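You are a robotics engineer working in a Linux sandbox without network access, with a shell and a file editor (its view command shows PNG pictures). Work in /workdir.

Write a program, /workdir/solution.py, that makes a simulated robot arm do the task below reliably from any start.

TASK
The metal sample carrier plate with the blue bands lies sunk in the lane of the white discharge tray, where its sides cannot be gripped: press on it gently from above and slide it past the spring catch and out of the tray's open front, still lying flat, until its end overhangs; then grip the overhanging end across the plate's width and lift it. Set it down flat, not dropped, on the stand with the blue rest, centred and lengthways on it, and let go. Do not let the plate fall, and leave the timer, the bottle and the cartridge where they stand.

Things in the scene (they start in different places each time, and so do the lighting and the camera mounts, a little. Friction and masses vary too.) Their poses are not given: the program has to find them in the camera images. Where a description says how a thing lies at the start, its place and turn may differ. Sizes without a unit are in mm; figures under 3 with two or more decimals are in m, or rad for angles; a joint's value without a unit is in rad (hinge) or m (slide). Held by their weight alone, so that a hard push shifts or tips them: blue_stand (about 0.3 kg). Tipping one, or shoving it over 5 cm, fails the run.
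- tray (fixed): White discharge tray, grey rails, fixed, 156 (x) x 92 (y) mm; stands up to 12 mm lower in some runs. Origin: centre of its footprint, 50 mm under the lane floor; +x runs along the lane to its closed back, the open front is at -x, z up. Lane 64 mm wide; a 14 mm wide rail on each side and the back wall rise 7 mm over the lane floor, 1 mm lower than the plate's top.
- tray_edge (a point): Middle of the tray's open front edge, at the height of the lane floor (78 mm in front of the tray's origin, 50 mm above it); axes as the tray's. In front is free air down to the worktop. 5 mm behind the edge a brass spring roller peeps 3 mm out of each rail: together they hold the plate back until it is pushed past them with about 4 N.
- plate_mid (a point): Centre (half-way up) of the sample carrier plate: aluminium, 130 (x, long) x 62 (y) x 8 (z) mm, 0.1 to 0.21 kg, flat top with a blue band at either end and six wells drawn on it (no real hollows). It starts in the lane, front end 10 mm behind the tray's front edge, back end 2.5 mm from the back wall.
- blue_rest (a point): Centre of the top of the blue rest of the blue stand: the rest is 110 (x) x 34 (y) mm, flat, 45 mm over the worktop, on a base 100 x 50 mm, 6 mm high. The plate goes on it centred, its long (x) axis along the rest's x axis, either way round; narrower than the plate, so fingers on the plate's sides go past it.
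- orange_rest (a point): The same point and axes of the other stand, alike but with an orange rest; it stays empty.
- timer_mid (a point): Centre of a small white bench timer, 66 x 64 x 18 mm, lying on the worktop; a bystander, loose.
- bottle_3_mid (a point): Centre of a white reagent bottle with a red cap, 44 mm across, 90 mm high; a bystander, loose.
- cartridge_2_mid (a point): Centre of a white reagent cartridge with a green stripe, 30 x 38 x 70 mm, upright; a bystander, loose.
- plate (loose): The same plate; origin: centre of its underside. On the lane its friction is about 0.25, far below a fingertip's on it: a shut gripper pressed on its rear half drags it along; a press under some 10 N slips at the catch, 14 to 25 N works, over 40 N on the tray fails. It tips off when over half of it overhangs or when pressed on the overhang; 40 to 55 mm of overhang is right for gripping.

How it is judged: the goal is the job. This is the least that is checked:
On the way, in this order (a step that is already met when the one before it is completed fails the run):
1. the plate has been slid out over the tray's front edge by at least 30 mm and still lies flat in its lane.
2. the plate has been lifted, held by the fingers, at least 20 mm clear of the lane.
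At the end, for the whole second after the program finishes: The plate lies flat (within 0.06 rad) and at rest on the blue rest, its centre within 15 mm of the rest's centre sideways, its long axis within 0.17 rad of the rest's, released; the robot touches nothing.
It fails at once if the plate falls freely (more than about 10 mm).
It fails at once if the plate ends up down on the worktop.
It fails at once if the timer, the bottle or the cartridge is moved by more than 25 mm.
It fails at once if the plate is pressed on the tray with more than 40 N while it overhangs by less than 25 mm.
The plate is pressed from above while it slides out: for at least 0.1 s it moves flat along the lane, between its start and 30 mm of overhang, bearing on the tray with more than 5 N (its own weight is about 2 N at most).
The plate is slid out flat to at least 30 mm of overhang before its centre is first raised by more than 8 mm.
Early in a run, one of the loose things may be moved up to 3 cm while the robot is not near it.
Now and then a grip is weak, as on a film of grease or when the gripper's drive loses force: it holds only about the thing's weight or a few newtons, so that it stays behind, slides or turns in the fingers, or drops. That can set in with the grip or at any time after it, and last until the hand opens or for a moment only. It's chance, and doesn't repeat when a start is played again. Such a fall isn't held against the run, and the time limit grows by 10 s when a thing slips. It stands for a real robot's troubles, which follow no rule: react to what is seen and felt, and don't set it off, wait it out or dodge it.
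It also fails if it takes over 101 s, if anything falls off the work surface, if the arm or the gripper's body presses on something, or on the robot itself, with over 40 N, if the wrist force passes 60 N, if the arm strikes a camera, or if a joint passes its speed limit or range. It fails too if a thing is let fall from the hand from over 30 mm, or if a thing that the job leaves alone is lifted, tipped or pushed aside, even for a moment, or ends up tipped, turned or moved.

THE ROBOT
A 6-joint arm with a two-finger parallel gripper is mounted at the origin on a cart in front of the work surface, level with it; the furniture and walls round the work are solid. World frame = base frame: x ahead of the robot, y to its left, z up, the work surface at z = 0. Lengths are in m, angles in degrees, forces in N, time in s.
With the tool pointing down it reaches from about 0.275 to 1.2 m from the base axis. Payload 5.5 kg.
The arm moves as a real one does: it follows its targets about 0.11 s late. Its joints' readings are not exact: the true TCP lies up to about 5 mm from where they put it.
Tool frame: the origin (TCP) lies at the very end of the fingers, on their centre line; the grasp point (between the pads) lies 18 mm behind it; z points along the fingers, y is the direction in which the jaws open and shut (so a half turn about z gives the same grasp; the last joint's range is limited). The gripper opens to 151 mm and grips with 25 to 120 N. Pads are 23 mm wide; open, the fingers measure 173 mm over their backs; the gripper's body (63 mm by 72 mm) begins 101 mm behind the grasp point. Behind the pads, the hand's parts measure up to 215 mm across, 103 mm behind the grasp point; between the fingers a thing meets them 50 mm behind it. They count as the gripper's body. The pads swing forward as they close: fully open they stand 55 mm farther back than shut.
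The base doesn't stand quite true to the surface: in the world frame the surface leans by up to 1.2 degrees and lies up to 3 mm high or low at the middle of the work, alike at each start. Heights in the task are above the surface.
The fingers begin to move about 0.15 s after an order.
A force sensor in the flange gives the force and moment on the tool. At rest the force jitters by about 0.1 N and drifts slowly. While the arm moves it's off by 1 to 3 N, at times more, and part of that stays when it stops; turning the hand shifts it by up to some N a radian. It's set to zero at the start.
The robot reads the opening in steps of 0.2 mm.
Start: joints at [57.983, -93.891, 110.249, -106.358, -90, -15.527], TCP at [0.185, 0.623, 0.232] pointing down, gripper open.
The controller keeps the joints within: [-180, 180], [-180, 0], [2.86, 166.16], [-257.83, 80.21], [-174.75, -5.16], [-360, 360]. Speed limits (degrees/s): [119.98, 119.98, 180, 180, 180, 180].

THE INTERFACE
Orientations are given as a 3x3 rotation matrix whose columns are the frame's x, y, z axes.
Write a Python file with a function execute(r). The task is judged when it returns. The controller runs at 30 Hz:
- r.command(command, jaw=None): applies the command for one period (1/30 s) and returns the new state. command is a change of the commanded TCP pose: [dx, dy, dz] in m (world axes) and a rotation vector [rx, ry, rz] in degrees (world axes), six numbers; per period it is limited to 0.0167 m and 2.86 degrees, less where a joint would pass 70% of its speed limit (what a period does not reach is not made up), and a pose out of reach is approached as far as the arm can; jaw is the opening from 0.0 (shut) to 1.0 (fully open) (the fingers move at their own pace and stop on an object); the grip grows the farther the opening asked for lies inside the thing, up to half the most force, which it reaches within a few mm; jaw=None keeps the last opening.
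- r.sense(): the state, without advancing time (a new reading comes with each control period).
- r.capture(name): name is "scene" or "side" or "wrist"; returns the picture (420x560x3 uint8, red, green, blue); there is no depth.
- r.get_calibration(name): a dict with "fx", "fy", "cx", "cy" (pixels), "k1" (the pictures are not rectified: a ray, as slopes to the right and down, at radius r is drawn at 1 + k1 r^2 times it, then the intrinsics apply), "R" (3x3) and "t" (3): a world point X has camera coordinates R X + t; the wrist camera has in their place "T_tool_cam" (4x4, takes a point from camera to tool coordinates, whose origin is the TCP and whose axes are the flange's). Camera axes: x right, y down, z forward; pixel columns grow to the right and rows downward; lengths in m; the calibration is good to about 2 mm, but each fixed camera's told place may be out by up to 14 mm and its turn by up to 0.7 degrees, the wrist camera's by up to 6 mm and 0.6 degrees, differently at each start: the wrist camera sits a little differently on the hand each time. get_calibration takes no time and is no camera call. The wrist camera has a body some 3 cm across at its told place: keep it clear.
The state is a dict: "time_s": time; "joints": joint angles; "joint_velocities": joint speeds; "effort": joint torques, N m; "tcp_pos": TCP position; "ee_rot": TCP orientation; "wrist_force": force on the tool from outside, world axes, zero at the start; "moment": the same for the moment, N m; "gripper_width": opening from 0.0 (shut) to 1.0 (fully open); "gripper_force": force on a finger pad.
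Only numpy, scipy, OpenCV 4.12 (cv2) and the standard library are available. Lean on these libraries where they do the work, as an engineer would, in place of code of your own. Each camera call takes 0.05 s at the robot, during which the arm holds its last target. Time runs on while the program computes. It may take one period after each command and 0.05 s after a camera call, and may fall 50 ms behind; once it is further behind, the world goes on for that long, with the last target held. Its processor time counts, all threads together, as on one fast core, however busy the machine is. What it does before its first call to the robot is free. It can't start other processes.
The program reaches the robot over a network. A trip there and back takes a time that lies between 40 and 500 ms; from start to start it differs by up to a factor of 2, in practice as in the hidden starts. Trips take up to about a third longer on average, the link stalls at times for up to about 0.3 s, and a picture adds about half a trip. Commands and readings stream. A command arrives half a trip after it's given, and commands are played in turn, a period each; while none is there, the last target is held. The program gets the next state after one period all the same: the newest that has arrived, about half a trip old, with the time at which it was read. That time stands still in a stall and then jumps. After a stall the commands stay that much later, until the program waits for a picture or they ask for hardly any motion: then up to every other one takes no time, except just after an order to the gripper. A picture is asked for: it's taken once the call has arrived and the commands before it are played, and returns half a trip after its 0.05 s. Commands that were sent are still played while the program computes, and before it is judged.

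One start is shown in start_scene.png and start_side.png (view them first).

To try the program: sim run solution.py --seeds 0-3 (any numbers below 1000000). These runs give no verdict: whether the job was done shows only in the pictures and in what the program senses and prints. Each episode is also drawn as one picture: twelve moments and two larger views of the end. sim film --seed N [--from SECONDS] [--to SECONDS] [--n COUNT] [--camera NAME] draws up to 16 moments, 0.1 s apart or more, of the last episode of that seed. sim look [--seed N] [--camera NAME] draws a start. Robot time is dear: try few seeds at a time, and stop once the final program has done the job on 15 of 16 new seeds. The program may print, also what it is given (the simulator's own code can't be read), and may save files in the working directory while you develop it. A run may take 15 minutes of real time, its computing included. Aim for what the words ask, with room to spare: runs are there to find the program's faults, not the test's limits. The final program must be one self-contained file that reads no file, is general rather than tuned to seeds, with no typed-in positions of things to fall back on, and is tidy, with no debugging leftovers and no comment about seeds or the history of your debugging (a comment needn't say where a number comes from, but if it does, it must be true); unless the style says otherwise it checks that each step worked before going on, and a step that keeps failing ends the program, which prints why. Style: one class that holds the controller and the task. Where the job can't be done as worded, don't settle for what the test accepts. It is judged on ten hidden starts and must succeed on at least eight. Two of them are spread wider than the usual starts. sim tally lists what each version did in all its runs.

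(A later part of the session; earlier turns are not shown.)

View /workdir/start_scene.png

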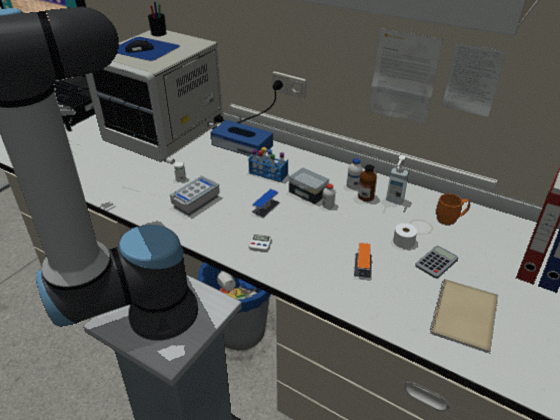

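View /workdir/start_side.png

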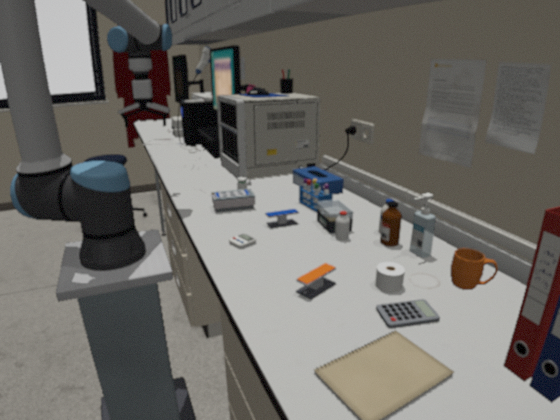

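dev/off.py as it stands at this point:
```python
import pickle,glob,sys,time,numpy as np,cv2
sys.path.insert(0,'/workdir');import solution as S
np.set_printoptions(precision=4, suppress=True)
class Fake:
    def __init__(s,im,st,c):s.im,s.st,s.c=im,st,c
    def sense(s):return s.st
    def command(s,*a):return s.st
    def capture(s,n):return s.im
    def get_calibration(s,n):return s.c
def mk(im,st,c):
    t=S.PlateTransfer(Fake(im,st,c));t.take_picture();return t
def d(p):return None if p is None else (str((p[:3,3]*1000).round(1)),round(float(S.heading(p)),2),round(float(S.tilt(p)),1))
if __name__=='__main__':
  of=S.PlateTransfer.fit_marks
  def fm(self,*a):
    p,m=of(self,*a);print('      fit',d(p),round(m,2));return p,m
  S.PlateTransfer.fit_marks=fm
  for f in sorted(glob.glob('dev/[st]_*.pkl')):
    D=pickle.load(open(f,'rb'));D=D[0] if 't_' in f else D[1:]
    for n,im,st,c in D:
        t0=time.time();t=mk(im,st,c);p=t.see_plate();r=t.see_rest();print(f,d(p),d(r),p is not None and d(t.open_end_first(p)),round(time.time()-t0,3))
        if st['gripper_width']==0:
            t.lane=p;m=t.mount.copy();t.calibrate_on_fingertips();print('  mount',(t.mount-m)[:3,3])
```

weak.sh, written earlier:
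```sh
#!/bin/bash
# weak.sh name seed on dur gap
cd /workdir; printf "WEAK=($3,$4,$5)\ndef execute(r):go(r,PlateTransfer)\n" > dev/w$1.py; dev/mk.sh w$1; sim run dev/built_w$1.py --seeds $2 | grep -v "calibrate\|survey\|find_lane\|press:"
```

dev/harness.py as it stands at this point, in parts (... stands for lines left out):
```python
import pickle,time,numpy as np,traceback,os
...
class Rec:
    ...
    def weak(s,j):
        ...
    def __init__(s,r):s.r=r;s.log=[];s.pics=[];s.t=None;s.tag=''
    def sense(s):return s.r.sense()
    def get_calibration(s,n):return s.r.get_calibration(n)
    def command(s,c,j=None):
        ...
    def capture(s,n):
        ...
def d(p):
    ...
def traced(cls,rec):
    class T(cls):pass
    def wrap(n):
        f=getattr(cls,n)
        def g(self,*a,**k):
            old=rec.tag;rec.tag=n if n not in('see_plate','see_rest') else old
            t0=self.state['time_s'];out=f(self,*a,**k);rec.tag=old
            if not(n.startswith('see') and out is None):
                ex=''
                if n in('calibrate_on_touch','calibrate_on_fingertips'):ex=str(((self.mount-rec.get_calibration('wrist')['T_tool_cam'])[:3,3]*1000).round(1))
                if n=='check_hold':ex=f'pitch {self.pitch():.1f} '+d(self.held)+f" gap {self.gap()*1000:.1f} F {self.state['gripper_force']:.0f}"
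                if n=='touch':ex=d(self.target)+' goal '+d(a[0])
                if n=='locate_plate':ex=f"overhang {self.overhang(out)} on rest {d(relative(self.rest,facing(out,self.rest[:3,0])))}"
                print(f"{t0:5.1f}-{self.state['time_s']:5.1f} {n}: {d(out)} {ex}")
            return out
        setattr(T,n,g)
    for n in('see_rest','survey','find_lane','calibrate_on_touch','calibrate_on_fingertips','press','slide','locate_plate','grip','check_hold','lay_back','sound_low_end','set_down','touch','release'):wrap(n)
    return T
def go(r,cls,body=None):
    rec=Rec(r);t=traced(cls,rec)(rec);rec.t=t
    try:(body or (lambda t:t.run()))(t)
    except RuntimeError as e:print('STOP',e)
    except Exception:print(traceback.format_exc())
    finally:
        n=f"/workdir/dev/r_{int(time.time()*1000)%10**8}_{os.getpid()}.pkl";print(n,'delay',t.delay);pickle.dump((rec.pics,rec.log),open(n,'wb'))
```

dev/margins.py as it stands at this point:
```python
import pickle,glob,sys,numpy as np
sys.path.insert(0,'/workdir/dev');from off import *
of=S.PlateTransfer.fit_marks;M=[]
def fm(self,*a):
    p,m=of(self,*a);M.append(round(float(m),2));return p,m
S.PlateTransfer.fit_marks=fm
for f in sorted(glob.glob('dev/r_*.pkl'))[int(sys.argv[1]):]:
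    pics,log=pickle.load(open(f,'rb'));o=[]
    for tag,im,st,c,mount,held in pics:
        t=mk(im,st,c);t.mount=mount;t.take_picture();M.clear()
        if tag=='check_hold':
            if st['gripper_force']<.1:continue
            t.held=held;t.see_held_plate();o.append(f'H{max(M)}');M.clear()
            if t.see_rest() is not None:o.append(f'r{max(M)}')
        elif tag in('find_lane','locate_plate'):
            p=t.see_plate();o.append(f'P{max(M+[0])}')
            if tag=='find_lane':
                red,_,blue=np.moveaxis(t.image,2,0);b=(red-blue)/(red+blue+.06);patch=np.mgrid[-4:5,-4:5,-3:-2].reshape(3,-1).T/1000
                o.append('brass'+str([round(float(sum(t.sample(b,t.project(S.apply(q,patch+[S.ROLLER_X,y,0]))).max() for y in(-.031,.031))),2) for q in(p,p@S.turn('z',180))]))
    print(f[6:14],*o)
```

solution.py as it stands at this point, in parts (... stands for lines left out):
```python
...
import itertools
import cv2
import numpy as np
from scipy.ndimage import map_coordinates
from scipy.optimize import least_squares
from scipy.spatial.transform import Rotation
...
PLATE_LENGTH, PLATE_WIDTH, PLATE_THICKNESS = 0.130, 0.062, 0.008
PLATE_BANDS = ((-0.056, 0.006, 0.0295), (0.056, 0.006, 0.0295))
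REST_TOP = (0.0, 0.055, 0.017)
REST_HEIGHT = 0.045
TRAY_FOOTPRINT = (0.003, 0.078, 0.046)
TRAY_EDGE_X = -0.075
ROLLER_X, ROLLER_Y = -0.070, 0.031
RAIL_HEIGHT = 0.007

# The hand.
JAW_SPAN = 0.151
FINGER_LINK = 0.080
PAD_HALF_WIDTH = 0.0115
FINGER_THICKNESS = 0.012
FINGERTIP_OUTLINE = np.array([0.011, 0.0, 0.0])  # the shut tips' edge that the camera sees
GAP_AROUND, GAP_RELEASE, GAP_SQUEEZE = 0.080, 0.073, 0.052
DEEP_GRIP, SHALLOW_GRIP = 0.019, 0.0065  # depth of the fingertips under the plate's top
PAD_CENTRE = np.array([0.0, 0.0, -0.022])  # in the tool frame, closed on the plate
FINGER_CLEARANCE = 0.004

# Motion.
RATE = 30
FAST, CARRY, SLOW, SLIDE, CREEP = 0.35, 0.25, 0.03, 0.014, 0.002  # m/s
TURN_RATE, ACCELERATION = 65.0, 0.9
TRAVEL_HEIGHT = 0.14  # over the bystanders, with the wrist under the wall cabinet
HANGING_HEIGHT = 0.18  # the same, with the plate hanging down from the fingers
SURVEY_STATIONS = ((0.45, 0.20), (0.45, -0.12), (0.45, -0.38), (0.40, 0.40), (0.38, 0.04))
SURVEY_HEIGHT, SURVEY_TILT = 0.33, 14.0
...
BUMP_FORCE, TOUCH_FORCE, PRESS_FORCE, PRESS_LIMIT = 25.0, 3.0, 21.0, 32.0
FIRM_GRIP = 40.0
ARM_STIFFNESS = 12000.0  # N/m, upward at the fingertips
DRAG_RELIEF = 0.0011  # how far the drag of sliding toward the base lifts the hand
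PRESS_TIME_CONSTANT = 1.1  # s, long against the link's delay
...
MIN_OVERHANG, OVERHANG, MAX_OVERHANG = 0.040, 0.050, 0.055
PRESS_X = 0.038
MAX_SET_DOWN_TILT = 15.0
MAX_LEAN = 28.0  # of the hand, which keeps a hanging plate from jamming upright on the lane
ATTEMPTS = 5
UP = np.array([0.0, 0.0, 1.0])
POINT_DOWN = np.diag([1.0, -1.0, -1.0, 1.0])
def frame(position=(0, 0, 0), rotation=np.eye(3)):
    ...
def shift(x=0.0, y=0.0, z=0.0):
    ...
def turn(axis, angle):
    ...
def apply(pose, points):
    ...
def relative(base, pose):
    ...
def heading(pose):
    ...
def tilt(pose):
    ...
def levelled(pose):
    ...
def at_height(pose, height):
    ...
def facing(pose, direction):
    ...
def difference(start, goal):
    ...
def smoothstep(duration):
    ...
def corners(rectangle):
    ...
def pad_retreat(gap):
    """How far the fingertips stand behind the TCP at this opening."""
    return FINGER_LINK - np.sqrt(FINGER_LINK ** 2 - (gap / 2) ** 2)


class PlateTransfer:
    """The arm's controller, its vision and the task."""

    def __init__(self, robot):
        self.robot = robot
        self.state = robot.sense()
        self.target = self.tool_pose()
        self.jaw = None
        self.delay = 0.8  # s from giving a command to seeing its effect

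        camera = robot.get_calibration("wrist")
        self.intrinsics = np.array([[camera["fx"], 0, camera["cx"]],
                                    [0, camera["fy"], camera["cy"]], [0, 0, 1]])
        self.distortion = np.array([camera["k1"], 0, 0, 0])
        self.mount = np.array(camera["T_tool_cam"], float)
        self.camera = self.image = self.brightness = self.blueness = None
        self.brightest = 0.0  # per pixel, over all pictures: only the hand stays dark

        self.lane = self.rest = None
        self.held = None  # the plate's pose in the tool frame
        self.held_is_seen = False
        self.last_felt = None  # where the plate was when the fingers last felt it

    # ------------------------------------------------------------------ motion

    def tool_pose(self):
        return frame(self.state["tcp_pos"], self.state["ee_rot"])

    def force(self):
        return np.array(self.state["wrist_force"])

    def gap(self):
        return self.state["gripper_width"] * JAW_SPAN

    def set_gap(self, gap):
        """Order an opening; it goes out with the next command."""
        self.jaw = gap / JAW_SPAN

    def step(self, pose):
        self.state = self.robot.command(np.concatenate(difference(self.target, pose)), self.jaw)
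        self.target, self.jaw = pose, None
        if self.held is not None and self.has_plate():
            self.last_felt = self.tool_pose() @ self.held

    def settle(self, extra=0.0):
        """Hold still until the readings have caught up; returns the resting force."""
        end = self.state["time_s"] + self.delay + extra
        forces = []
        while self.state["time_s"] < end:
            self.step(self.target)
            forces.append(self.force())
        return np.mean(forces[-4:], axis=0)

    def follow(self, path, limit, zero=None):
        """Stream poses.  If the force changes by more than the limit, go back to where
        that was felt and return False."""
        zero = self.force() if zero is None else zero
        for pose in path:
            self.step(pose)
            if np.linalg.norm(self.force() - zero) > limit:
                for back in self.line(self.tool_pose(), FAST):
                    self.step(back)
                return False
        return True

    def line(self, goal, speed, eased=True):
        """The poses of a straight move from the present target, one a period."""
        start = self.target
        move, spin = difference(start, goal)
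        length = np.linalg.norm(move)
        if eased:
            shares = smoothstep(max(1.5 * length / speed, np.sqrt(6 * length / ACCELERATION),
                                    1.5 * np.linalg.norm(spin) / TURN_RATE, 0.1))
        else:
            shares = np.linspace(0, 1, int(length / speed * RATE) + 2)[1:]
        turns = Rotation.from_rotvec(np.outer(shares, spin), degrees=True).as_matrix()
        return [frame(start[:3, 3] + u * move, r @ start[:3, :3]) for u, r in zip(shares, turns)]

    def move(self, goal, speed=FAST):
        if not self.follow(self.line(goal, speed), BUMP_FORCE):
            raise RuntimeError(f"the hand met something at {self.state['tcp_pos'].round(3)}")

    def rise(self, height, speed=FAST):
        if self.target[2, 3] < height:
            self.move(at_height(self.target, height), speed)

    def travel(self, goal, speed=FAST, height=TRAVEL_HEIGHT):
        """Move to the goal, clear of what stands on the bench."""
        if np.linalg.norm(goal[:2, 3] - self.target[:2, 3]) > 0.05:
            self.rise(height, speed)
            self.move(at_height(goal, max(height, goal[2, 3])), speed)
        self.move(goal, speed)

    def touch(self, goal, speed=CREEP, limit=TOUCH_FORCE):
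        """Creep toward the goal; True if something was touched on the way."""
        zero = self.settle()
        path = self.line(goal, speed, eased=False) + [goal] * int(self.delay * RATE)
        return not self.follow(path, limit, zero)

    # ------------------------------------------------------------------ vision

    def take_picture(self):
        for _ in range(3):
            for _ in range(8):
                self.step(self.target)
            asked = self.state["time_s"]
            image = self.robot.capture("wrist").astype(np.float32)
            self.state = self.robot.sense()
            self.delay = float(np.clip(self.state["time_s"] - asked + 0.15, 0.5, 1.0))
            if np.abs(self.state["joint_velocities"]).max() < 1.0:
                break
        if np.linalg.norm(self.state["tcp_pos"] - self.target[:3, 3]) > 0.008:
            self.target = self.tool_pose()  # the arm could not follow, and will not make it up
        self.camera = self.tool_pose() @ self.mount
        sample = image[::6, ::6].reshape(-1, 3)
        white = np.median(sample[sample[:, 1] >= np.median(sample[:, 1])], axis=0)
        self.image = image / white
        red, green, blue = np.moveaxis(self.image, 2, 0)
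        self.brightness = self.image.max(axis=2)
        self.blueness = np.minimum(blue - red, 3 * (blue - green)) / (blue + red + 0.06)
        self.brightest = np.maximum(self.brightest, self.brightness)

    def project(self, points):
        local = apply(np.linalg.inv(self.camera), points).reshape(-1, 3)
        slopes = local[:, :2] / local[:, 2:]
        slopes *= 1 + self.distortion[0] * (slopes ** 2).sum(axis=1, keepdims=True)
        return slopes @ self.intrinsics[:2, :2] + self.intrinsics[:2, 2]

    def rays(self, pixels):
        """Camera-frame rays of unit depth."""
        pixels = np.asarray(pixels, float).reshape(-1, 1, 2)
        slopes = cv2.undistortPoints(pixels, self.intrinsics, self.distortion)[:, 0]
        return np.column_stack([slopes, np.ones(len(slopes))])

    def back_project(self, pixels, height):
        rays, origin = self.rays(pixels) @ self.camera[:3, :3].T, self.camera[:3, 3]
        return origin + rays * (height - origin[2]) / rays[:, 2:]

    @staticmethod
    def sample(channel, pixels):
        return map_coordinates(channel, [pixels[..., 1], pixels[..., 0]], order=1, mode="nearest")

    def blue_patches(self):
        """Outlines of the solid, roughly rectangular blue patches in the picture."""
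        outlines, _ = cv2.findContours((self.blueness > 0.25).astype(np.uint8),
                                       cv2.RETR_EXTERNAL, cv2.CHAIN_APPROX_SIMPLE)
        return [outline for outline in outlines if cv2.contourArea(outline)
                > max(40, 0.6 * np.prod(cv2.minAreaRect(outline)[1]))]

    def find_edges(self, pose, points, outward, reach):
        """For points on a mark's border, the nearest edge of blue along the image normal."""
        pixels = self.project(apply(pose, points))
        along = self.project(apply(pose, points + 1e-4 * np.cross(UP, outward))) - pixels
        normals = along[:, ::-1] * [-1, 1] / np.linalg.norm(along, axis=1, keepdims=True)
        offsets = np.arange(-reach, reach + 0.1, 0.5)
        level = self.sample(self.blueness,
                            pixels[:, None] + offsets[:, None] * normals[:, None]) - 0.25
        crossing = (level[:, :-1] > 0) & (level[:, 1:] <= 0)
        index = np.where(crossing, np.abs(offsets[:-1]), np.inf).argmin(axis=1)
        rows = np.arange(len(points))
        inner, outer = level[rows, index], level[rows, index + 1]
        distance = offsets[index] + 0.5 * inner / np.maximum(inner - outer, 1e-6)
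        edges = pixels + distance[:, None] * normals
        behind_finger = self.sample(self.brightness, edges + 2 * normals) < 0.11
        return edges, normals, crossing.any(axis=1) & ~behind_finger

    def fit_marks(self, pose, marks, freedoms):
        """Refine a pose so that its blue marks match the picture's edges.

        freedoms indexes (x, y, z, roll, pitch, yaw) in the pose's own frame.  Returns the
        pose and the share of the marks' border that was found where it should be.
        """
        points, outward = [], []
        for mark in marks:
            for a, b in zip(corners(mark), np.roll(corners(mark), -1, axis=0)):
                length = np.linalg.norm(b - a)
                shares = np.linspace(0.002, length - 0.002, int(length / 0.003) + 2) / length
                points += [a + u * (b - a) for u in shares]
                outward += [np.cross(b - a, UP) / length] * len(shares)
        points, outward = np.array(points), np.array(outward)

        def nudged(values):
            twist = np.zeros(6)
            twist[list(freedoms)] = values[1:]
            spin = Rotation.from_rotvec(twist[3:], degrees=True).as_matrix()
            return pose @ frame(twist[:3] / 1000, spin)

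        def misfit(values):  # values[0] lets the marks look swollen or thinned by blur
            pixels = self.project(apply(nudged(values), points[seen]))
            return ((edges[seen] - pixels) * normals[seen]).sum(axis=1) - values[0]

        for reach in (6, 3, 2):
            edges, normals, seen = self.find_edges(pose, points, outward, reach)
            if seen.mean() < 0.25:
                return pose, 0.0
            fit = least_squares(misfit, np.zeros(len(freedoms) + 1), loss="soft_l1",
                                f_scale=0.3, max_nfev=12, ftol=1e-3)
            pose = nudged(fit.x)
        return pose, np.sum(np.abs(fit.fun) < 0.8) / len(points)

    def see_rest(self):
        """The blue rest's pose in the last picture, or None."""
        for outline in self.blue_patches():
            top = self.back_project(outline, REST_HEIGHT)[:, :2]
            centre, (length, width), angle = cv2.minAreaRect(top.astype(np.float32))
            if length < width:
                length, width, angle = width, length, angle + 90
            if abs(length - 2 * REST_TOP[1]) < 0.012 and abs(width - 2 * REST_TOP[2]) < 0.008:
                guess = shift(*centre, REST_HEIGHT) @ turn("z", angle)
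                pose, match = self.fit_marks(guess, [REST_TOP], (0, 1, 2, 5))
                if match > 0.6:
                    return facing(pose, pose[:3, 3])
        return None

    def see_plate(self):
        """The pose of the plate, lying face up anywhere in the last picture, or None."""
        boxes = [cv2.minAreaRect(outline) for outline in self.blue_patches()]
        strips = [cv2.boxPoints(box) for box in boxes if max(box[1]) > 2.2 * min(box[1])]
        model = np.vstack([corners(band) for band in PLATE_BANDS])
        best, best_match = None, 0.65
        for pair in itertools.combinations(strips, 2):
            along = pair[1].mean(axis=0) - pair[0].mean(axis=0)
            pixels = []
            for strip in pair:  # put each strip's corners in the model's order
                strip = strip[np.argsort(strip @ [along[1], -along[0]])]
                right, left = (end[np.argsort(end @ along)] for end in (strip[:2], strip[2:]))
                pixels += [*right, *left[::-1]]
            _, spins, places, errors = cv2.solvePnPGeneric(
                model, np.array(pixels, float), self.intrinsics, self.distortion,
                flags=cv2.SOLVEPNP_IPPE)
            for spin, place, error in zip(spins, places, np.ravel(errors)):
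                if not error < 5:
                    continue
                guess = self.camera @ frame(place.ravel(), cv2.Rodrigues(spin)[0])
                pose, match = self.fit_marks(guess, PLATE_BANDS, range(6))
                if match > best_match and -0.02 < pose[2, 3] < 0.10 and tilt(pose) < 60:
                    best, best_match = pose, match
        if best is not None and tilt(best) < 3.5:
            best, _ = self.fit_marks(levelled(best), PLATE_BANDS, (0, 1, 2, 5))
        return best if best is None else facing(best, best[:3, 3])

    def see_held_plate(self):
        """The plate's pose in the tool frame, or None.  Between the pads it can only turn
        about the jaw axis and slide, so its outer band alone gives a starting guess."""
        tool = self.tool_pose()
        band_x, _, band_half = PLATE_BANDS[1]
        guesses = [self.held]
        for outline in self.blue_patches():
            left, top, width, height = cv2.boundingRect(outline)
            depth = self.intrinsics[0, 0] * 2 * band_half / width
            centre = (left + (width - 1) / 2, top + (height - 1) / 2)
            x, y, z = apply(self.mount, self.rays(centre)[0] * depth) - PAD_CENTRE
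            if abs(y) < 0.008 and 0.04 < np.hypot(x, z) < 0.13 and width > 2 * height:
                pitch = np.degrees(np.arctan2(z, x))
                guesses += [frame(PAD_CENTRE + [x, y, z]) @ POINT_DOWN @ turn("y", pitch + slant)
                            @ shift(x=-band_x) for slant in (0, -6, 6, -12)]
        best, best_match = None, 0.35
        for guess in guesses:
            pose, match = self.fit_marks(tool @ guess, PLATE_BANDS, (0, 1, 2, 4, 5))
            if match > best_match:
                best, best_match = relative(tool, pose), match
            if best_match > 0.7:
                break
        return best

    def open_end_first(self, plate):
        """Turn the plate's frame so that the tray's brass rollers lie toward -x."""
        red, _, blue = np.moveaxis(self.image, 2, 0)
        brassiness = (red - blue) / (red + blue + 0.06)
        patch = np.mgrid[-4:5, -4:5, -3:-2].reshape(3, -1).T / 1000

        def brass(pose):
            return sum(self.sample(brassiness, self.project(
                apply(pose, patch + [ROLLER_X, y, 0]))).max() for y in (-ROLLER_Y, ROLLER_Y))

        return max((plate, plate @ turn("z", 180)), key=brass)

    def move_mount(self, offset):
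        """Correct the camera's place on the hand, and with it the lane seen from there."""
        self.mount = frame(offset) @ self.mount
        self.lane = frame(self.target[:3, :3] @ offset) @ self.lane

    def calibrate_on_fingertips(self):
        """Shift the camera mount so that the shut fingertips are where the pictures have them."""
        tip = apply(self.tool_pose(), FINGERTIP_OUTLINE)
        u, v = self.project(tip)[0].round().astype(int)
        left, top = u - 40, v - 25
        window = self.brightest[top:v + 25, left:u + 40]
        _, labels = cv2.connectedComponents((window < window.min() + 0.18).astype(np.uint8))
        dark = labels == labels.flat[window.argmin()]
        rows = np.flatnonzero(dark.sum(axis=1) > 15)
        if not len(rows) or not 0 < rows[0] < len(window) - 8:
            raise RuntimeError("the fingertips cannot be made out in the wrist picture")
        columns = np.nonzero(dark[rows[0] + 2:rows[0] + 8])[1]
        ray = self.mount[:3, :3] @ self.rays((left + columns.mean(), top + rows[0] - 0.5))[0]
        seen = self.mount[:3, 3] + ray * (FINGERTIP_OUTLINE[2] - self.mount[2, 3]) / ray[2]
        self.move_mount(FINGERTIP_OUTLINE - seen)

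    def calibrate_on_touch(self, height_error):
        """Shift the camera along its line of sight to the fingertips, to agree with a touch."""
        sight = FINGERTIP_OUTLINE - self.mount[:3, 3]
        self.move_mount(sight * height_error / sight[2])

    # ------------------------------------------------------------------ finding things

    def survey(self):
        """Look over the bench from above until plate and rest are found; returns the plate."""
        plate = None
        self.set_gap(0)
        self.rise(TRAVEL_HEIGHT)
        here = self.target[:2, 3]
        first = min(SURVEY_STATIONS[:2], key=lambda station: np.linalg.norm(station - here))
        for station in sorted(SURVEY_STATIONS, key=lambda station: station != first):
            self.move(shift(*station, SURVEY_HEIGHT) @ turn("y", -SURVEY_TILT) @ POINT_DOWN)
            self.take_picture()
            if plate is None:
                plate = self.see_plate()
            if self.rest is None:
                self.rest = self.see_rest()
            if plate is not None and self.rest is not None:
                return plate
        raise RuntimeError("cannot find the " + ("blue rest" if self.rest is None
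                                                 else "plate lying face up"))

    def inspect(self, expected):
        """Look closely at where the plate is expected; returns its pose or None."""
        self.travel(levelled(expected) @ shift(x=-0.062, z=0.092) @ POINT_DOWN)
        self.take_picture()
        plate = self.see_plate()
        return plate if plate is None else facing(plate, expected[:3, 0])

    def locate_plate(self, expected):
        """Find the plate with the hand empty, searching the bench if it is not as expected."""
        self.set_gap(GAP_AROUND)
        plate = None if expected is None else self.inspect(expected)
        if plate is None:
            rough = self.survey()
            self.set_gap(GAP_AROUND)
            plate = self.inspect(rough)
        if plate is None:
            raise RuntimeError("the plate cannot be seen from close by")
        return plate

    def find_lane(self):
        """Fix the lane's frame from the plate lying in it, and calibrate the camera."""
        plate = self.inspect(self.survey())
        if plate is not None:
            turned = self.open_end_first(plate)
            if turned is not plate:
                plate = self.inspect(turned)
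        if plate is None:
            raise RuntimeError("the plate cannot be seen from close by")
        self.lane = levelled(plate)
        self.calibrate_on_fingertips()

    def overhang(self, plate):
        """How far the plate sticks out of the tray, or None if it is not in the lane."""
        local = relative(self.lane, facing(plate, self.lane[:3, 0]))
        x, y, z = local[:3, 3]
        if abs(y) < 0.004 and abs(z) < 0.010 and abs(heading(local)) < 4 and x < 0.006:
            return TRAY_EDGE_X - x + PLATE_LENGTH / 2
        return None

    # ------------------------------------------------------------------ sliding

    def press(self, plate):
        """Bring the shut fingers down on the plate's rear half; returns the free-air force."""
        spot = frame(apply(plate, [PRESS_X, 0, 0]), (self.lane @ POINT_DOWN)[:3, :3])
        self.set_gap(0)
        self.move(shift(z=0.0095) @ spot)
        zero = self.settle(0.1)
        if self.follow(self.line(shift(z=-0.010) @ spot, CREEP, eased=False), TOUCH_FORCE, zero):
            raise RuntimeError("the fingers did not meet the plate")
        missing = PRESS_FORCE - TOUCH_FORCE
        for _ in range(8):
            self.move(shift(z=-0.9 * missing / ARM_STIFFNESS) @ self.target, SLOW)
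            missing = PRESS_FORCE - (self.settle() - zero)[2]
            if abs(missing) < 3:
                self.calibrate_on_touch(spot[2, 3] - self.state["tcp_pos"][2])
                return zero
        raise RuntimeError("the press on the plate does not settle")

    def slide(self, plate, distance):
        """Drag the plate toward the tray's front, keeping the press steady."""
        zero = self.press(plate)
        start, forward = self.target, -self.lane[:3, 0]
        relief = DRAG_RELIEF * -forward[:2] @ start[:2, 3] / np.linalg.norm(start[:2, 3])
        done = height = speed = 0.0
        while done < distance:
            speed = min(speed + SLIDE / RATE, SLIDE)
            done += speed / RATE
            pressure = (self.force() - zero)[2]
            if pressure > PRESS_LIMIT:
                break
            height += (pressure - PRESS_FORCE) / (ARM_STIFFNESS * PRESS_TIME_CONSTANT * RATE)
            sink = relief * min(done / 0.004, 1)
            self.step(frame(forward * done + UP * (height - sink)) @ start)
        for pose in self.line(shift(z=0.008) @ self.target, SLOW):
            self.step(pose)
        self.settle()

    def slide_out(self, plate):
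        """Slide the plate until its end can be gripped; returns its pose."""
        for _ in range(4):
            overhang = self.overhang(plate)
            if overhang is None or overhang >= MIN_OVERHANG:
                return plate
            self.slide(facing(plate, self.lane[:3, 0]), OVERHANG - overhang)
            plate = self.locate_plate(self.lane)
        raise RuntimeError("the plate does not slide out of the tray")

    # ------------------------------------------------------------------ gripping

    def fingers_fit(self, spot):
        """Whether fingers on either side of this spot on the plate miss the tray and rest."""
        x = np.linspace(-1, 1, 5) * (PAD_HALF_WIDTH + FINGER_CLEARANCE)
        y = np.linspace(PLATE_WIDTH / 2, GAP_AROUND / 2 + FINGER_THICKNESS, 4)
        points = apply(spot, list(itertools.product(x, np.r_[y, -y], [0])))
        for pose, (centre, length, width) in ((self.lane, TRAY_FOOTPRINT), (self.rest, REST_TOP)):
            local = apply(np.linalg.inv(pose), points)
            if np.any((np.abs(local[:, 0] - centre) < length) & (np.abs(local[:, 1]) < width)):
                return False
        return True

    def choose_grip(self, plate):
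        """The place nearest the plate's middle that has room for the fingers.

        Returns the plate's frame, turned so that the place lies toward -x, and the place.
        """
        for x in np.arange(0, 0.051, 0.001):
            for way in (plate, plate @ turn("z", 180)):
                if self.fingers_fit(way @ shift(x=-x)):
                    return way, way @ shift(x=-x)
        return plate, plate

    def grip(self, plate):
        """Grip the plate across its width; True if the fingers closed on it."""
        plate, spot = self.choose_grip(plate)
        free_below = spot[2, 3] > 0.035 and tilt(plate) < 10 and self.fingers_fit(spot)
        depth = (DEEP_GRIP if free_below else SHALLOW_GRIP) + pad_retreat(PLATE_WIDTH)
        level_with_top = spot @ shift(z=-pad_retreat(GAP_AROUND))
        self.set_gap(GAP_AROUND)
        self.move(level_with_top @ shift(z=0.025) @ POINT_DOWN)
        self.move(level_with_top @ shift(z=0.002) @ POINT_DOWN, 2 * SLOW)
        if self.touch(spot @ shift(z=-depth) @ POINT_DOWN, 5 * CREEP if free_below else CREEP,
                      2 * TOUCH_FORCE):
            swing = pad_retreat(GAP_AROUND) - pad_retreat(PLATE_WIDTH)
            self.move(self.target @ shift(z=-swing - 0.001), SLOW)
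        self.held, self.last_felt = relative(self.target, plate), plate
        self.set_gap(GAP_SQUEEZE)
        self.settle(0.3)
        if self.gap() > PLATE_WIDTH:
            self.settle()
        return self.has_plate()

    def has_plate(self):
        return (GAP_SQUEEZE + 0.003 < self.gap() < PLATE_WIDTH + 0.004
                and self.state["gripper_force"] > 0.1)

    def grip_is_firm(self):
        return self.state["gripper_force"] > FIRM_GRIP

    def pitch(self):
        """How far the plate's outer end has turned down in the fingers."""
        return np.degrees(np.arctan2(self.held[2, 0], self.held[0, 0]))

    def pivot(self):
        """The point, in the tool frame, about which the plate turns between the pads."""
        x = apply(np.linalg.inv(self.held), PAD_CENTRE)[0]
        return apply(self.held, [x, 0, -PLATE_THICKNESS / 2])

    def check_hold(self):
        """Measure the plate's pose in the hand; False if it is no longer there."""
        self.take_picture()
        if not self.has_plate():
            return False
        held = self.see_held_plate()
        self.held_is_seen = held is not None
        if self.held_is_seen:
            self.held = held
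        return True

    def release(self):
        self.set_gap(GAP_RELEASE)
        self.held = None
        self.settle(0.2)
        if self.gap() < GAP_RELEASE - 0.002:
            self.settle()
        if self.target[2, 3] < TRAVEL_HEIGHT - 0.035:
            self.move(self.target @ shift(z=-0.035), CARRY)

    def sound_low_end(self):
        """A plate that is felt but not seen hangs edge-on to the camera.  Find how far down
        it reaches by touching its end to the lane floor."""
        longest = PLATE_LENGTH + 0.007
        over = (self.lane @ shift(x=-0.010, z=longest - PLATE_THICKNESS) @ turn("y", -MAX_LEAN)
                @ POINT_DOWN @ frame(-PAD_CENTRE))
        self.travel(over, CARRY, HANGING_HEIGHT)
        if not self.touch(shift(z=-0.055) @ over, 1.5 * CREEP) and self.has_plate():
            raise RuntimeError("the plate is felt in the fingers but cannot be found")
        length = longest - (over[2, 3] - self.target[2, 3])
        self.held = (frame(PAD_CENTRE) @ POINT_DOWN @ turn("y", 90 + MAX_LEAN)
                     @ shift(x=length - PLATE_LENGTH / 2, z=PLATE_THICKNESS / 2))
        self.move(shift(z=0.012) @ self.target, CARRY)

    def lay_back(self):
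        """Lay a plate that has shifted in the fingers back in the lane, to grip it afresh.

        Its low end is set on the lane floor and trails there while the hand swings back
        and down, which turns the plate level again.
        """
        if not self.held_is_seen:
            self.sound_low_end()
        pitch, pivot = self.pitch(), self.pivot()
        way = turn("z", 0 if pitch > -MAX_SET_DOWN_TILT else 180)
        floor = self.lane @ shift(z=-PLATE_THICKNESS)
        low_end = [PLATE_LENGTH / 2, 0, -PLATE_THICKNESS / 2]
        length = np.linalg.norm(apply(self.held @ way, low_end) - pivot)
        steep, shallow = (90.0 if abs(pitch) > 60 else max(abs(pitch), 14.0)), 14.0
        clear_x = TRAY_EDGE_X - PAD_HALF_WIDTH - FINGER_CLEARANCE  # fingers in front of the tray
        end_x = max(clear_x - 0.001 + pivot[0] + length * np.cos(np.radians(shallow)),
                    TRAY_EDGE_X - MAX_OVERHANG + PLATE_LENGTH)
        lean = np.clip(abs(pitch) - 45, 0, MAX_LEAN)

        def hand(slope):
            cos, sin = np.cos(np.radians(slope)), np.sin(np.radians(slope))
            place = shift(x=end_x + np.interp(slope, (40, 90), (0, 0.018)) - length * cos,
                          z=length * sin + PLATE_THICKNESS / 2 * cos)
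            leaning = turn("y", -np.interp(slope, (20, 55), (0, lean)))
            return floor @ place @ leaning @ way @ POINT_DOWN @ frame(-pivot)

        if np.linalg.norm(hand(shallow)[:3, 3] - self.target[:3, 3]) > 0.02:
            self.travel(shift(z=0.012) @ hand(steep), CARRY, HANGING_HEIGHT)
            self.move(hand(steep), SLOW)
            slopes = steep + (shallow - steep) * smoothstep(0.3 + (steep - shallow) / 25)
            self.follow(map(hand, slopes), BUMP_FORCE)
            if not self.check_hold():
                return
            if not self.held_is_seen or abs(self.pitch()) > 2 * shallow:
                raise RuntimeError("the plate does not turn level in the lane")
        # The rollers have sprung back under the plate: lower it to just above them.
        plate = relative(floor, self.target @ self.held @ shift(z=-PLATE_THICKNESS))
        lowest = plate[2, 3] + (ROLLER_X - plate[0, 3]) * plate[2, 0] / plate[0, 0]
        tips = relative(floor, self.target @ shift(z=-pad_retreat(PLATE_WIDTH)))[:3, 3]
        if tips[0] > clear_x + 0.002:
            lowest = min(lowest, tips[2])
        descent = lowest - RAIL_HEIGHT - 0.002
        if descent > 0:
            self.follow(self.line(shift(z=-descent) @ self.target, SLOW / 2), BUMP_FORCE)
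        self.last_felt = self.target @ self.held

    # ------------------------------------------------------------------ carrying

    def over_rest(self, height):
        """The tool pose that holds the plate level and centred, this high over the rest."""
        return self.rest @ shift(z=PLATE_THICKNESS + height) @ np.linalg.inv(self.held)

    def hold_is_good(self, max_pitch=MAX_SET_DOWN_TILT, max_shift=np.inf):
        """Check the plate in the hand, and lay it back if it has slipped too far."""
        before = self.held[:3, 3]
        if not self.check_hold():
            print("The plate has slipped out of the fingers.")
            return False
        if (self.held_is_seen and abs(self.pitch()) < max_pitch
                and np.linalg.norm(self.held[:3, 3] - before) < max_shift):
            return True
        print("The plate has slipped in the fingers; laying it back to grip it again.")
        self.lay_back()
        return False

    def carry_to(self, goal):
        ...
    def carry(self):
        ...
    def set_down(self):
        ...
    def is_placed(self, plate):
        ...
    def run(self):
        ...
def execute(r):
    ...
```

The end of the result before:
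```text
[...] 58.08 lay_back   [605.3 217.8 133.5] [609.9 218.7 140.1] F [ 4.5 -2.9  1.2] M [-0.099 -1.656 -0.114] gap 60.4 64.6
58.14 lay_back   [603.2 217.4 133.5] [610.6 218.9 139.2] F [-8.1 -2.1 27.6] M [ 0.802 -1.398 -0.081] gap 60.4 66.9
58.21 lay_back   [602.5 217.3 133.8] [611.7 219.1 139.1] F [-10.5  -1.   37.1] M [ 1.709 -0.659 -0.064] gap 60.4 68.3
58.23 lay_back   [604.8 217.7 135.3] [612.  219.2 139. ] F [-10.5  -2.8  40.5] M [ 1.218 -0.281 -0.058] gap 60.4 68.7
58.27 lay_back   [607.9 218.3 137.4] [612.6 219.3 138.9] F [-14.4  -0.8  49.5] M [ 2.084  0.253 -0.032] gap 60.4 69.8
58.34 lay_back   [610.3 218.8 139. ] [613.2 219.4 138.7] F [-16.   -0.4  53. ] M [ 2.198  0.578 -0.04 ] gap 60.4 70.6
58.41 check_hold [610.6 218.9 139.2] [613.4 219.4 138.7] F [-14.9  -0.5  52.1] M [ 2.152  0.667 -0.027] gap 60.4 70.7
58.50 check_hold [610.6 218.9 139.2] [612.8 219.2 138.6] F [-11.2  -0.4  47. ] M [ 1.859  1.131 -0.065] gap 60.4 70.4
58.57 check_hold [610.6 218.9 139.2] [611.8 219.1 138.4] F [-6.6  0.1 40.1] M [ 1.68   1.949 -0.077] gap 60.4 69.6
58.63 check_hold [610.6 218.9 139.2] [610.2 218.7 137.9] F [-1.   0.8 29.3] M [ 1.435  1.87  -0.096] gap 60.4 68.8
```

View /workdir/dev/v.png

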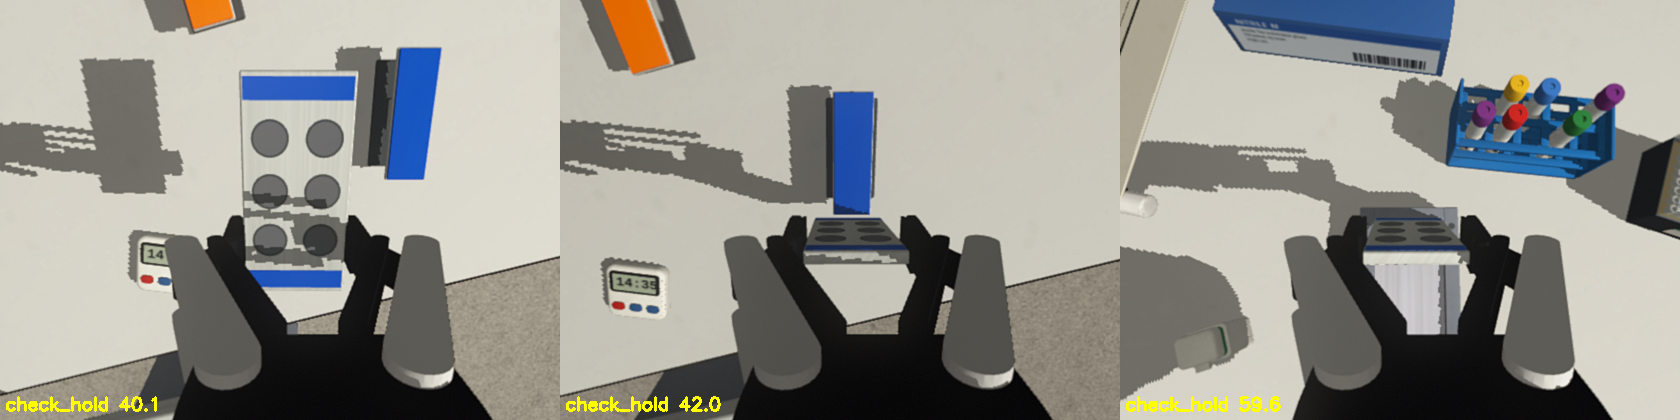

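```bash
cd /workdir; python3 - <<'E'
s=open('solution.py').read()
def rep(a,b):
    global s
    assert s.count(a)==1,a
    s=s.replace(a,b)
def between(a,b,new):
    global s
    i=s.index(a);j=s.index(b,i);s=s[:i]+new+s[j:]
rep("        self.held_is_seen = False\n","")
between("    def see_held_plate(self","    def open_end_first(self",'''    def slipped_guesses(self):
        """Likely poses of a plate that has slipped.  Between the pads it can only turn about
        the jaw axis and slide, so those poses are scored by the blue where its bands fall."""
        pitch, along, under = np.mgrid[-30:107:2, -4:66:3, -10:17:2].reshape(3, -1)
        along, under = along / 1000, under / 1000
        cos, sin = np.cos(np.radians(pitch)), np.sin(np.radians(pitch))
        blue = cv2.blur((self.blueness > BLUE).astype(np.float32), (1, 3))
        score = 0.0
        for x, _, half in PLATE_BANDS:
            centres = PAD_CENTRE + np.column_stack([(along + x) * cos - under * sin, 0 * cos,
                                                    (along + x) * sin + under * cos])
            for y, weight in ((0, 1), (half - 0.002, 1), (0.002 - half, 1),
                              (half + 0.002, -1), (-0.002 - half, -1)):
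                pixels = self.project(apply(self.tool_pose(), centres + [0, y, 0]))
                score = score + weight * self.sample(blue, pixels)
        for i in np.argsort(-score)[:40:4]:
            yield (frame(PAD_CENTRE) @ POINT_DOWN @ turn("y", pitch[i])
                   @ shift(x=along[i], z=-under[i]))

    def see_held_plate(self):
        """The plate's pose in the tool frame, or None."""
        tool = self.tool_pose()
        best, best_match = None, 0.5
        for guess in itertools.chain([self.held], self.slipped_guesses()):
            pose, match = self.fit_marks(tool @ guess, PLATE_BANDS, (0, 1, 2, 4, 5))
            if match > best_match:
                best, best_match = relative(tool, pose), match
            if best_match > 0.75:
                break
        return best

''')
rep("(self.blueness > 0.25)","(self.blueness > BLUE)")
rep("normals[:, None]) - 0.25","normals[:, None]) - BLUE")
rep("RAIL_HEIGHT = 0.007\n","RAIL_HEIGHT = 0.007\nBLUE = 0.25  # least blueness of a blue mark\n")
between("    def check_hold(self","    def release(self",'''    def check_hold(self):
        """Measure the plate's pose in the hand; False if it is no longer there."""
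        for _ in range(3):
            self.take_picture()
            if not self.has_plate():
                return False
            held = self.see_held_plate()
            if held is not None:
                self.held = held
                return True
        raise RuntimeError("the plate is felt between the fingers but cannot be seen")

''')
between("    def sound_low_end(self","    # ------------------------------------------------------------------ carrying",'''    def lay_back(self):
        """Lay a plate that has shifted in the fingers back in the lane, to grip it afresh."""
        way = turn("z", 0 if self.pitch() > -MAX_SET_DOWN_TILT else 180)
        floor = self.lane @ shift(z=-PLATE_THICKNESS)
        x, y, z = relative(floor, self.target)[:3, 3]
        just_lifted = abs(x - CLEAR_OF_TRAY_X) < 0.006 and abs(y) < 0.003 and z < 0.03
        if not just_lifted and not self.swing_level(floor, way):
            return
        # The rollers have sprung back under the plate: lower it to just above them.
        plate = relative(floor, self.target @ self.held @ shift(z=-PLATE_THICKNESS))
        lowest = plate[2, 3] + (ROLLER_X - plate[0, 3]) * plate[2, 0] / plate[0, 0]
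        tips = relative(floor, self.target @ shift(z=-pad_retreat(PLATE_WIDTH)))[:3, 3]
        if tips[0] > CLEAR_OF_TRAY_X + 0.002:
            lowest = min(lowest, tips[2])
        descent = lowest - RAIL_HEIGHT - 0.002
        if descent > 0:
            self.follow(self.line(shift(z=-descent) @ self.target, SLOW / 2), BUMP_FORCE)
        self.last_felt = self.target @ self.held

    def swing_level(self, floor, way):
        """Set the plate's low end on the lane floor and let it trail there while the hand
        swings back and down, until the plate is nearly level.  False if it falls out."""
        lean = np.clip(abs(self.pitch()) - 45, 0, MAX_LEAN)
        over_lane = floor @ turn("y", -lean) @ way @ POINT_DOWN
        self.travel(at_height(over_lane, HANGING_HEIGHT), CARRY, HANGING_HEIGHT)
        if not self.check_hold():
            return False

        pivot = self.pivot()
        low_end = apply(self.held @ way, [PLATE_LENGTH / 2, 0, -PLATE_THICKNESS / 2])
        length = np.linalg.norm(low_end - pivot)
        reach = relative(floor, self.target)[:3, :3] @ (low_end - pivot)
        last = 14.0
        first = np.clip(np.degrees(np.arctan2(-reach[2], reach[0])), last, 90)
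        end_x = max(CLEAR_OF_TRAY_X - 0.001 + pivot[0] + length * np.cos(np.radians(last)),
                    TRAY_EDGE_X - MAX_OVERHANG + PLATE_LENGTH)

        def hand(slope):
            cos, sin = np.cos(np.radians(slope)), np.sin(np.radians(slope))
            trail = np.interp(slope, (35, 90), (0, 0.020))  # so friction helps the turn
            place = shift(x=end_x + trail - length * cos,
                          z=length * sin + PLATE_THICKNESS / 2 * cos)
            leaning = turn("y", -np.interp(slope, (last, 45), (0, lean)))
            return floor @ place @ leaning @ way @ POINT_DOWN @ frame(-pivot)

        self.move(at_height(hand(first), HANGING_HEIGHT), CARRY)
        self.move(shift(z=0.010) @ hand(first), CARRY)
        self.move(shift(z=0.002) @ hand(first), SLOW)
        shares = smoothstep(0.3 + (first - last) / 22)
        self.follow((shift(z=0.002 * (1 - u)) @ hand(first + (last - first) * u) for u in shares),
                    BUMP_FORCE)
        if not self.check_hold():
            return False
        if abs(self.pitch()) > 2 * last:
            raise RuntimeError("the plate does not turn level in the lane")
        return True

''')
rep('''        if (self.held_is_seen and abs(self.pitch()) < max_pitch
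                and np.linalg.norm(self.held[:3, 3] - before) < max_shift):
''','''        if abs(self.pitch()) < max_pitch and np.linalg.norm(self.held[:3, 3] - before) < max_shift:
''')
rep("FINGER_CLEARANCE = 0.004\n","FINGER_CLEARANCE = 0.004\nCLEAR_OF_TRAY_X = TRAY_EDGE_X - PAD_HALF_WIDTH - FINGER_CLEARANCE\n")
# quicker approach once the camera's height is known
rep("        self.move(shift(z=0.0095) @ spot)","        self.move(shift(z=2 * self.height_doubt / 1.3) @ spot)")
rep("2 * self.height_doubt / 1.3","self.height_doubt")
rep("        self.camera = self.image =","        self.height_doubt = 0.0095  # how far out a height seen by the camera may be\n        self.camera = self.image =")
rep("        self.move_mount(sight * height_error / sight[2])\n","        self.move_mount(sight * height_error / sight[2])\n        self.height_doubt = 0.004\n")
open('solution.py','w').write(s)
E
sed -i "s/'sound_low_end',/'swing_level',/" dev/harness.py
cat > dev/heldtest.py <<'E'
import pickle,glob,sys,numpy as np,time
sys.path.insert(0,'/workdir/dev');from off import *
of=S.PlateTransfer.fit_marks;M=[]
def fm(self,*a):
    p,m=of(self,*a);M.append(round(float(m),2));return p,m
S.PlateTransfer.fit_marks=fm
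for f in sorted(glob.glob('dev/r_*.pkl'))[7:]:
    pics,log=pickle.load(open(f,'rb'))
    for tag,im,st,c,mount,held in pics:
        if tag!='check_hold' or st['gripper_force']<.1:continue
        t=mk(im,st,c);t.mount=mount;t.take_picture();M.clear();t.held=S.shift(z=-.5)@S.shift(x=.3)@S.shift(z=.5)@S.POINT_DOWN;t0=time.time()
        h=t.see_held_plate()
        if h is None:print(f[6:14],'NONE',M);continue
        t.held=h
        if abs(t.pitch())>2 or len(M)>2:print(f[6:14],round(t.pitch(),1),(h[:3,3]*1000).round(1),M,round(time.time()-t0,2))
E
OMP_NUM_THREADS=1 python3 dev/heldtest.py
```

```text
22268679 5.8 [ 31.7  -0.7 -21.3] [0.0, 0.92] 0.04
22429176 13.1 [ 32.1  -0.1 -17.7] [0.0, 0.92] 0.04
22473980 57.1 [19.9 -0.   9. ] [0.0, 0.91] 0.04
22473980 14.3 [ 34.2  -0.4 -14.5] [0.0, 0.0, 0.92] 0.04
22569883 55.4 [20.9 -0.1  6.7] [0.0, 0.91] 0.04
22569883 14.9 [ 34.1  -0.5 -15.9] [0.0, 0.0, 0.92] 0.04
22630759 72.5 [11.  -0.2 14.1] [0.0, 0.97] 0.04
22630759 12.6 [ 33.1  -0.2 -13.3] [0.0, 0.92] 0.04
22763454 6.0 [ 31.6  -0.1 -18.7] [0.0, 0.92] 0.04
22945997 7.0 [ 28.   -0.3 -13.9] [0.0, 0.93] 0.04
22945997 7.0 [ 28.   -0.3 -13.9] [0.0, 0.93] 0.04
22945997 6.8 [ 27.9  -0.3 -14. ] [0.0, 0.93] 0.04
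23147313 72.3 [12.1 -0.5 30.5] [0.0, 1.0] 0.04
23219328 69.4 [14.1 -0.3 23.5] [0.0, 0.93] 0.04
23219328 15.2 [ 43.   -0.2 -13. ] [0.0, 0.95] 0.04
23264242 -0.4 [ 32.6  -0.5 -25. ] [0.0, 0.54, 0.92] 0.06
23264242 98.4 [-6.2 -1.5 22.4] [0.0, 0.0, 0.0, 0.58, 0.0, 0.0, 0.0, 0.49, 0.0, 0.0, 0.0] 0.09
23264242 103.8 [-13.1  -1.1  25.2] [0.0, 0.0, 0.0, 0.0, 0.0, 0.0, 0.0, 0.0, 0.0, 0.58, 0.58] 0.09
23394860 NONE [0.0, 0.0, 0.47, 0.0, 0.0, 0.0, 0.0, 0.0, 0.0, 0.0, 0.0]
23394860 100.2 [-9.8 -0.4 24.4] [0.0, 0.93] 0.04
23478369 2.9 [ 31.7  -0.5 -22.4] [0.0, 0.92] 0.04
23478369 83.0 [ 3.6 -0.3 19.5] [0.0, 0.91] 0.04
23478369 14.4 [ 40.9  -0.6 -15.9] [0.0, 0.94] 0.04
```

```bash
cd /workdir; cat > dev/dbg.py <<'E'
import pickle,glob,sys,numpy as np,time
sys.path.insert(0,'/workdir/dev');from off import *
for f,i in(('dev/r_23394860_2086.pkl',6),('dev/r_23264242_2009.pkl',6)):
    pics,log=pickle.load(open(f,'rb'));tag,im,st,c,mount,held=pics[i]
    t=mk(im,st,c);np.set_printoptions(precision=2,linewidth=220)
    for u in(275,315):
        print(t.blueness[215:255,u]);print(t.brightness[215:255,u])
E
python3 dev/dbg.py
```

```text
[ 0.   -0.01  0.04  0.23  0.35  0.04 -0.02  0.03  0.04  0.03  0.02  0.    0.02  0.03  0.03  0.04  0.03  0.02  0.01 -0.02  0.02  0.02  0.03  0.03  0.02  0.04  0.02 -0.02 -0.03  0.04  0.32  0.48  0.46  0.5   0.37  0.06
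 -0.02 -0.02 -0.    0.  ]
[0.96 1.   0.82 0.49 0.39 0.39 0.35 0.26 0.24 0.24 0.3  0.38 0.35 0.26 0.24 0.24 0.24 0.28 0.39 0.38 0.29 0.24 0.24 0.24 0.24 0.24 0.28 0.38 0.4  0.38 0.39 0.39 0.39 0.42 0.48 0.44 0.58 0.76 0.88 0.92]
[-0.01 -0.    0.04  0.23  0.34  0.04 -0.01  0.02  0.04  0.03  0.03  0.02  0.01  0.02  0.03  0.03  0.02  0.02  0.01  0.    0.02  0.03  0.03  0.01  0.03  0.03  0.02 -0.02 -0.05  0.04  0.31  0.46  0.45  0.45  0.3   0.02
 -0.03 -0.01 -0.01 -0.01]
[1.01 0.99 0.82 0.5  0.4  0.41 0.39 0.28 0.24 0.25 0.32 0.39 0.35 0.26 0.24 0.24 0.24 0.28 0.38 0.38 0.3  0.25 0.24 0.24 0.24 0.25 0.28 0.38 0.41 0.39 0.4  0.4  0.39 0.41 0.42 0.43 0.6  0.78 0.9  0.94]
[ 0.   -0.   -0.   -0.01  0.    0.   -0.01 -0.01  0.    0.12  0.31  0.05  0.02  0.04  0.03  0.01  0.03  0.03  0.05  0.03  0.01  0.    0.02  0.02  0.05  0.03  0.03  0.02  0.    0.14  0.35  0.48  0.41  0.18  0.01 -0.01
 -0.01  0.   -0.   -0.01]
[0.96 1.01 0.99 0.99 0.99 0.99 1.   1.01 0.93 0.54 0.39 0.37 0.27 0.24 0.28 0.36 0.33 0.25 0.24 0.26 0.31 0.36 0.28 0.24 0.25 0.24 0.26 0.34 0.38 0.4  0.39 0.39 0.39 0.42 0.51 0.71 0.86 0.95 0.95 0.88]
[-0.01  0.   -0.01 -0.01 -0.01 -0.01 -0.01  0.    0.04  0.22  0.3   0.05  0.01  0.03  0.02  0.    0.02  0.03  0.05  0.02  0.01  0.01  0.02  0.03  0.03  0.03  0.02 -0.01  0.03  0.19  0.39  0.45  0.39  0.19  0.02 -0.03
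 -0.01  0.01  0.01 -0.01]
[1.01 1.   1.   1.01 1.01 1.01 1.01 0.99 0.83 0.49 0.4  0.39 0.29 0.25 0.29 0.37 0.33 0.27 0.26 0.26 0.32 0.38 0.3  0.24 0.25 0.25 0.27 0.35 0.39 0.4  0.41 0.4  0.4  0.42 0.43 0.58 0.78 0.89 0.94 0.93]
```

```bash
cd /workdir; python3 - <<'E'
s=open('solution.py').read()
def rep(a,b):
    global s
    assert s.count(a)==1,a
    s=s.replace(a,b)
def between(a,b,new):
    global s
    i=s.index(a);j=s.index(b,i);s=s[:i]+new+s[j:]
between("    def check_hold(self","    def release(self",'''    def check_hold(self, if_unseen=None):
        """Measure the plate's pose in the hand; False if it is no longer there."""
        for _ in range(3):
            self.take_picture()
            if not self.has_plate():
                return False
            held = self.see_held_plate()
            if held is not None or if_unseen is not None:
                self.held = if_unseen if held is None else held
                return True
        raise RuntimeError("the plate is felt between the fingers but cannot be seen")

''')
rep('''        if not self.check_hold():
            print("The plate has slipped out''','''        edge_on = frame(PAD_CENTRE) @ POINT_DOWN @ turn("y", 100) @ shift(x=0.045)
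        if not self.check_hold(if_unseen=edge_on):
            print("The plate has slipped out''')
open('solution.py','w').write(s)
E
dev/weak.sh K 20 2 0.1 0.3 0.06198; dev/weak.sh M 22 1 1.3 99 0.06194; dev/weak.sh A 23 0 0.5 99 0.06198
```

```text
seed 20: ran (50.26 s, 0.17 s of it while the program computed)
  peaks (forces smoothed over 0.04 s; joint_speed as a share of its limit): {'wrist_N': 22.24, 'joint_speed': 0.46}
  printed:
      5.7-  5.7 see_rest: [ 440.4 -347.7   42.6] yaw -16.4 tilt 0.0 
      8.5- 25.0 slide: None 
     25.0- 26.7 locate_plate: [506.3 198.6  46.9] yaw 10.8 tilt 0.0 overhang 0.049243344611668016 on rest [-91.4 542.6   4.2] yaw 27.3 tilt 0.0
     28.3- 31.7 touch: False [474.8 192.5  21.6] yaw 10.8 tilt 180.0 goal [474.8 192.5  21.6] yaw 10.8 tilt 180.0
     26.7- 33.0 grip: True 
     33.6- 34.8 check_hold: True pitch -0.5 [ 32.5  -0.5 -25.1] yaw 0.2 tilt 179.5 gap 60.0 F 64
     38.2- 39.4 check_hold: True pitch -0.3 [ 32.5  -0.5 -25. ] yaw 0.2 tilt 179.7 gap 60.0 F 64
     39.4- 39.4 see_rest: [ 444.1 -345.2   43.4] yaw -16.5 tilt 0.0 
       << weaken at 39.4833
     40.2- 41.3 check_hold: True pitch 100.0 [-7.8  0.  22.3] yaw 180.0 tilt 80.0 gap 60.2 F 64
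    The plate has slipped in the fingers; laying it back to grip it again.
    STOP the plate is felt between the fingers but cannot be seen
    /workdir/dev/r_23622901_2224.pkl delay 0.9667000000000044
seed 20 drawn, picture: /workdir/pics/film_32_20.png
1 run
seed 22: stopped at 36.54 s: the force at the wrist passed 60 N (36.54 s, 0.1 s of it while the program computed)
  peaks (forces smoothed over 0.04 s; joint_speed as a share of its limit): {'wrist_N': 60.87, 'joint_speed': 0.33}
  printed:
      2.8-  2.8 see_rest: [ 509.2 -109.9   47.9] yaw -27.1 tilt 0.0 
      5.1- 17.9 slide: None 
     17.9- 19.4 locate_plate: [514.8 115.8  45.9] yaw 17.1 tilt 0.0 overhang 0.04891736281343224 on rest [-97.8 203.6  -1.9] yaw 44.2 tilt 0.0
     20.8- 23.8 touch: False [484.2 106.4  20.7] yaw 17.1 tilt 180.0 goal [484.2 106.4  20.7] yaw 17.1 tilt 180.0
     19.4- 24.8 grip: True 
     25.5- 26.2 check_hold: True pitch -0.5 [ 31.5  -0.6 -25.6] yaw -0.3 tilt 179.5 gap 60.0 F 64
       << weaken at 27.525
     28.0- 28.8 check_hold: True pitch 104.3 [-0.8 -0.9 -8. ] yaw -166.6 tilt 75.7 gap 62.0 F 5
    The plate has slipped in the fingers; laying it back to grip it again.
     30.7- 31.5 check_hold: True pitch 104.9 [  6.   -5.2 -25.1] yaw -173.1 tilt 75.1 gap 62.0 F 5
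    /workdir/dev/r_23661588_2247.pkl delay 0.733400000000001
seed 22 drawn, picture: /workdir/pics/film_33_22.png
1 run
seed 23: ran (53.83 s, 0.07 s of it while the program computed)
  peaks (forces smoothed over 0.04 s; joint_speed as a share of its limit): {'wrist_N': 23.43, 'joint_speed': 0.33}
  printed:
      2.8-  2.8 see_rest: [450.7  -0.3  45.9] yaw -13.4 tilt 0.0 
      5.0- 20.8 slide: None 
     20.8- 22.5 locate_plate: [438.4 108.5  46.2] yaw -9.2 tilt 0.0 overhang 0.04869254080334473 on rest [-37.1 103.1   0.3] yaw 4.1 tilt 0.0
     23.9- 27.3 touch: False [406.8 113.7  20.9] yaw -9.2 tilt 180.0 goal [406.8 113.7  20.9] yaw -9.2 tilt 180.0
       << weaken at 27.7917
     22.5- 28.4 grip: True 
     29.1- 30.0 check_hold: True pitch 13.3 [ 32.6  -0.2 -16.3] yaw 0.1 tilt 166.7 gap 62.0 F 2
    The plate has slipped in the fingers; laying it back to grip it again.
     30.0- 30.8 lay_back: None 
     30.8- 32.2 release: None 
     32.2- 33.8 locate_plate: [437.9 107.9  52.7] yaw -9.5 tilt 5.3 overhang 0.04908431968266825 on rest [-37.5 102.4   6.8] yaw 3.9 tilt 5.3
     35.1- 38.2 touch: False [404.1 112.9  30.4] yaw -9.5 tilt 174.7 goal [404.1 112.9  30.4] yaw -9.5 tilt 174.7
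     33.8- 39.2 grip: True 
     39.7- 40.9 check_hold: True pitch -0.5 [ 32.6  -0.5 -24.3] yaw -0.3 tilt 179.5 gap 60.0 F 64
     41.9- 42.8 check_hold: True pitch -0.5 [ 32.6  -0.5 -24.2] yaw -0.3 tilt 179.5 gap 60.0 F 64
     42.8- 42.8 see_rest: [466.5 -19.1  42.5] yaw -13.4 tilt 0.0 
     44.6- 45.4 check_hold: True pitch -0.3 [ 32.6  -0.5 -23.9] yaw -0.3 tilt 179.7 gap 60.0 F 64
     45.8- 49.3 touch: True [434.5 -11.8  29.1] yaw -13.7 tilt 179.7 goal [434.6 -11.8  19.7] yaw -13.7 tilt 179.7
     45.4- 49.3 set_down: None 
     49.3- 50.7 release: None 
     50.7- 52.3 locate_plate: [465.7 -19.8  52.7] yaw -13.5 tilt 0.0 overhang None on rest [-0.6 -0.8 10.2] yaw -0.1 tilt 0.0
    The plate lies on the blue rest.
    /workdir/dev/r_23716087_2270.pkl delay 0.7082999999999956
seed 23 drawn, picture: /workdir/pics/film_34_23.png
1 run
```

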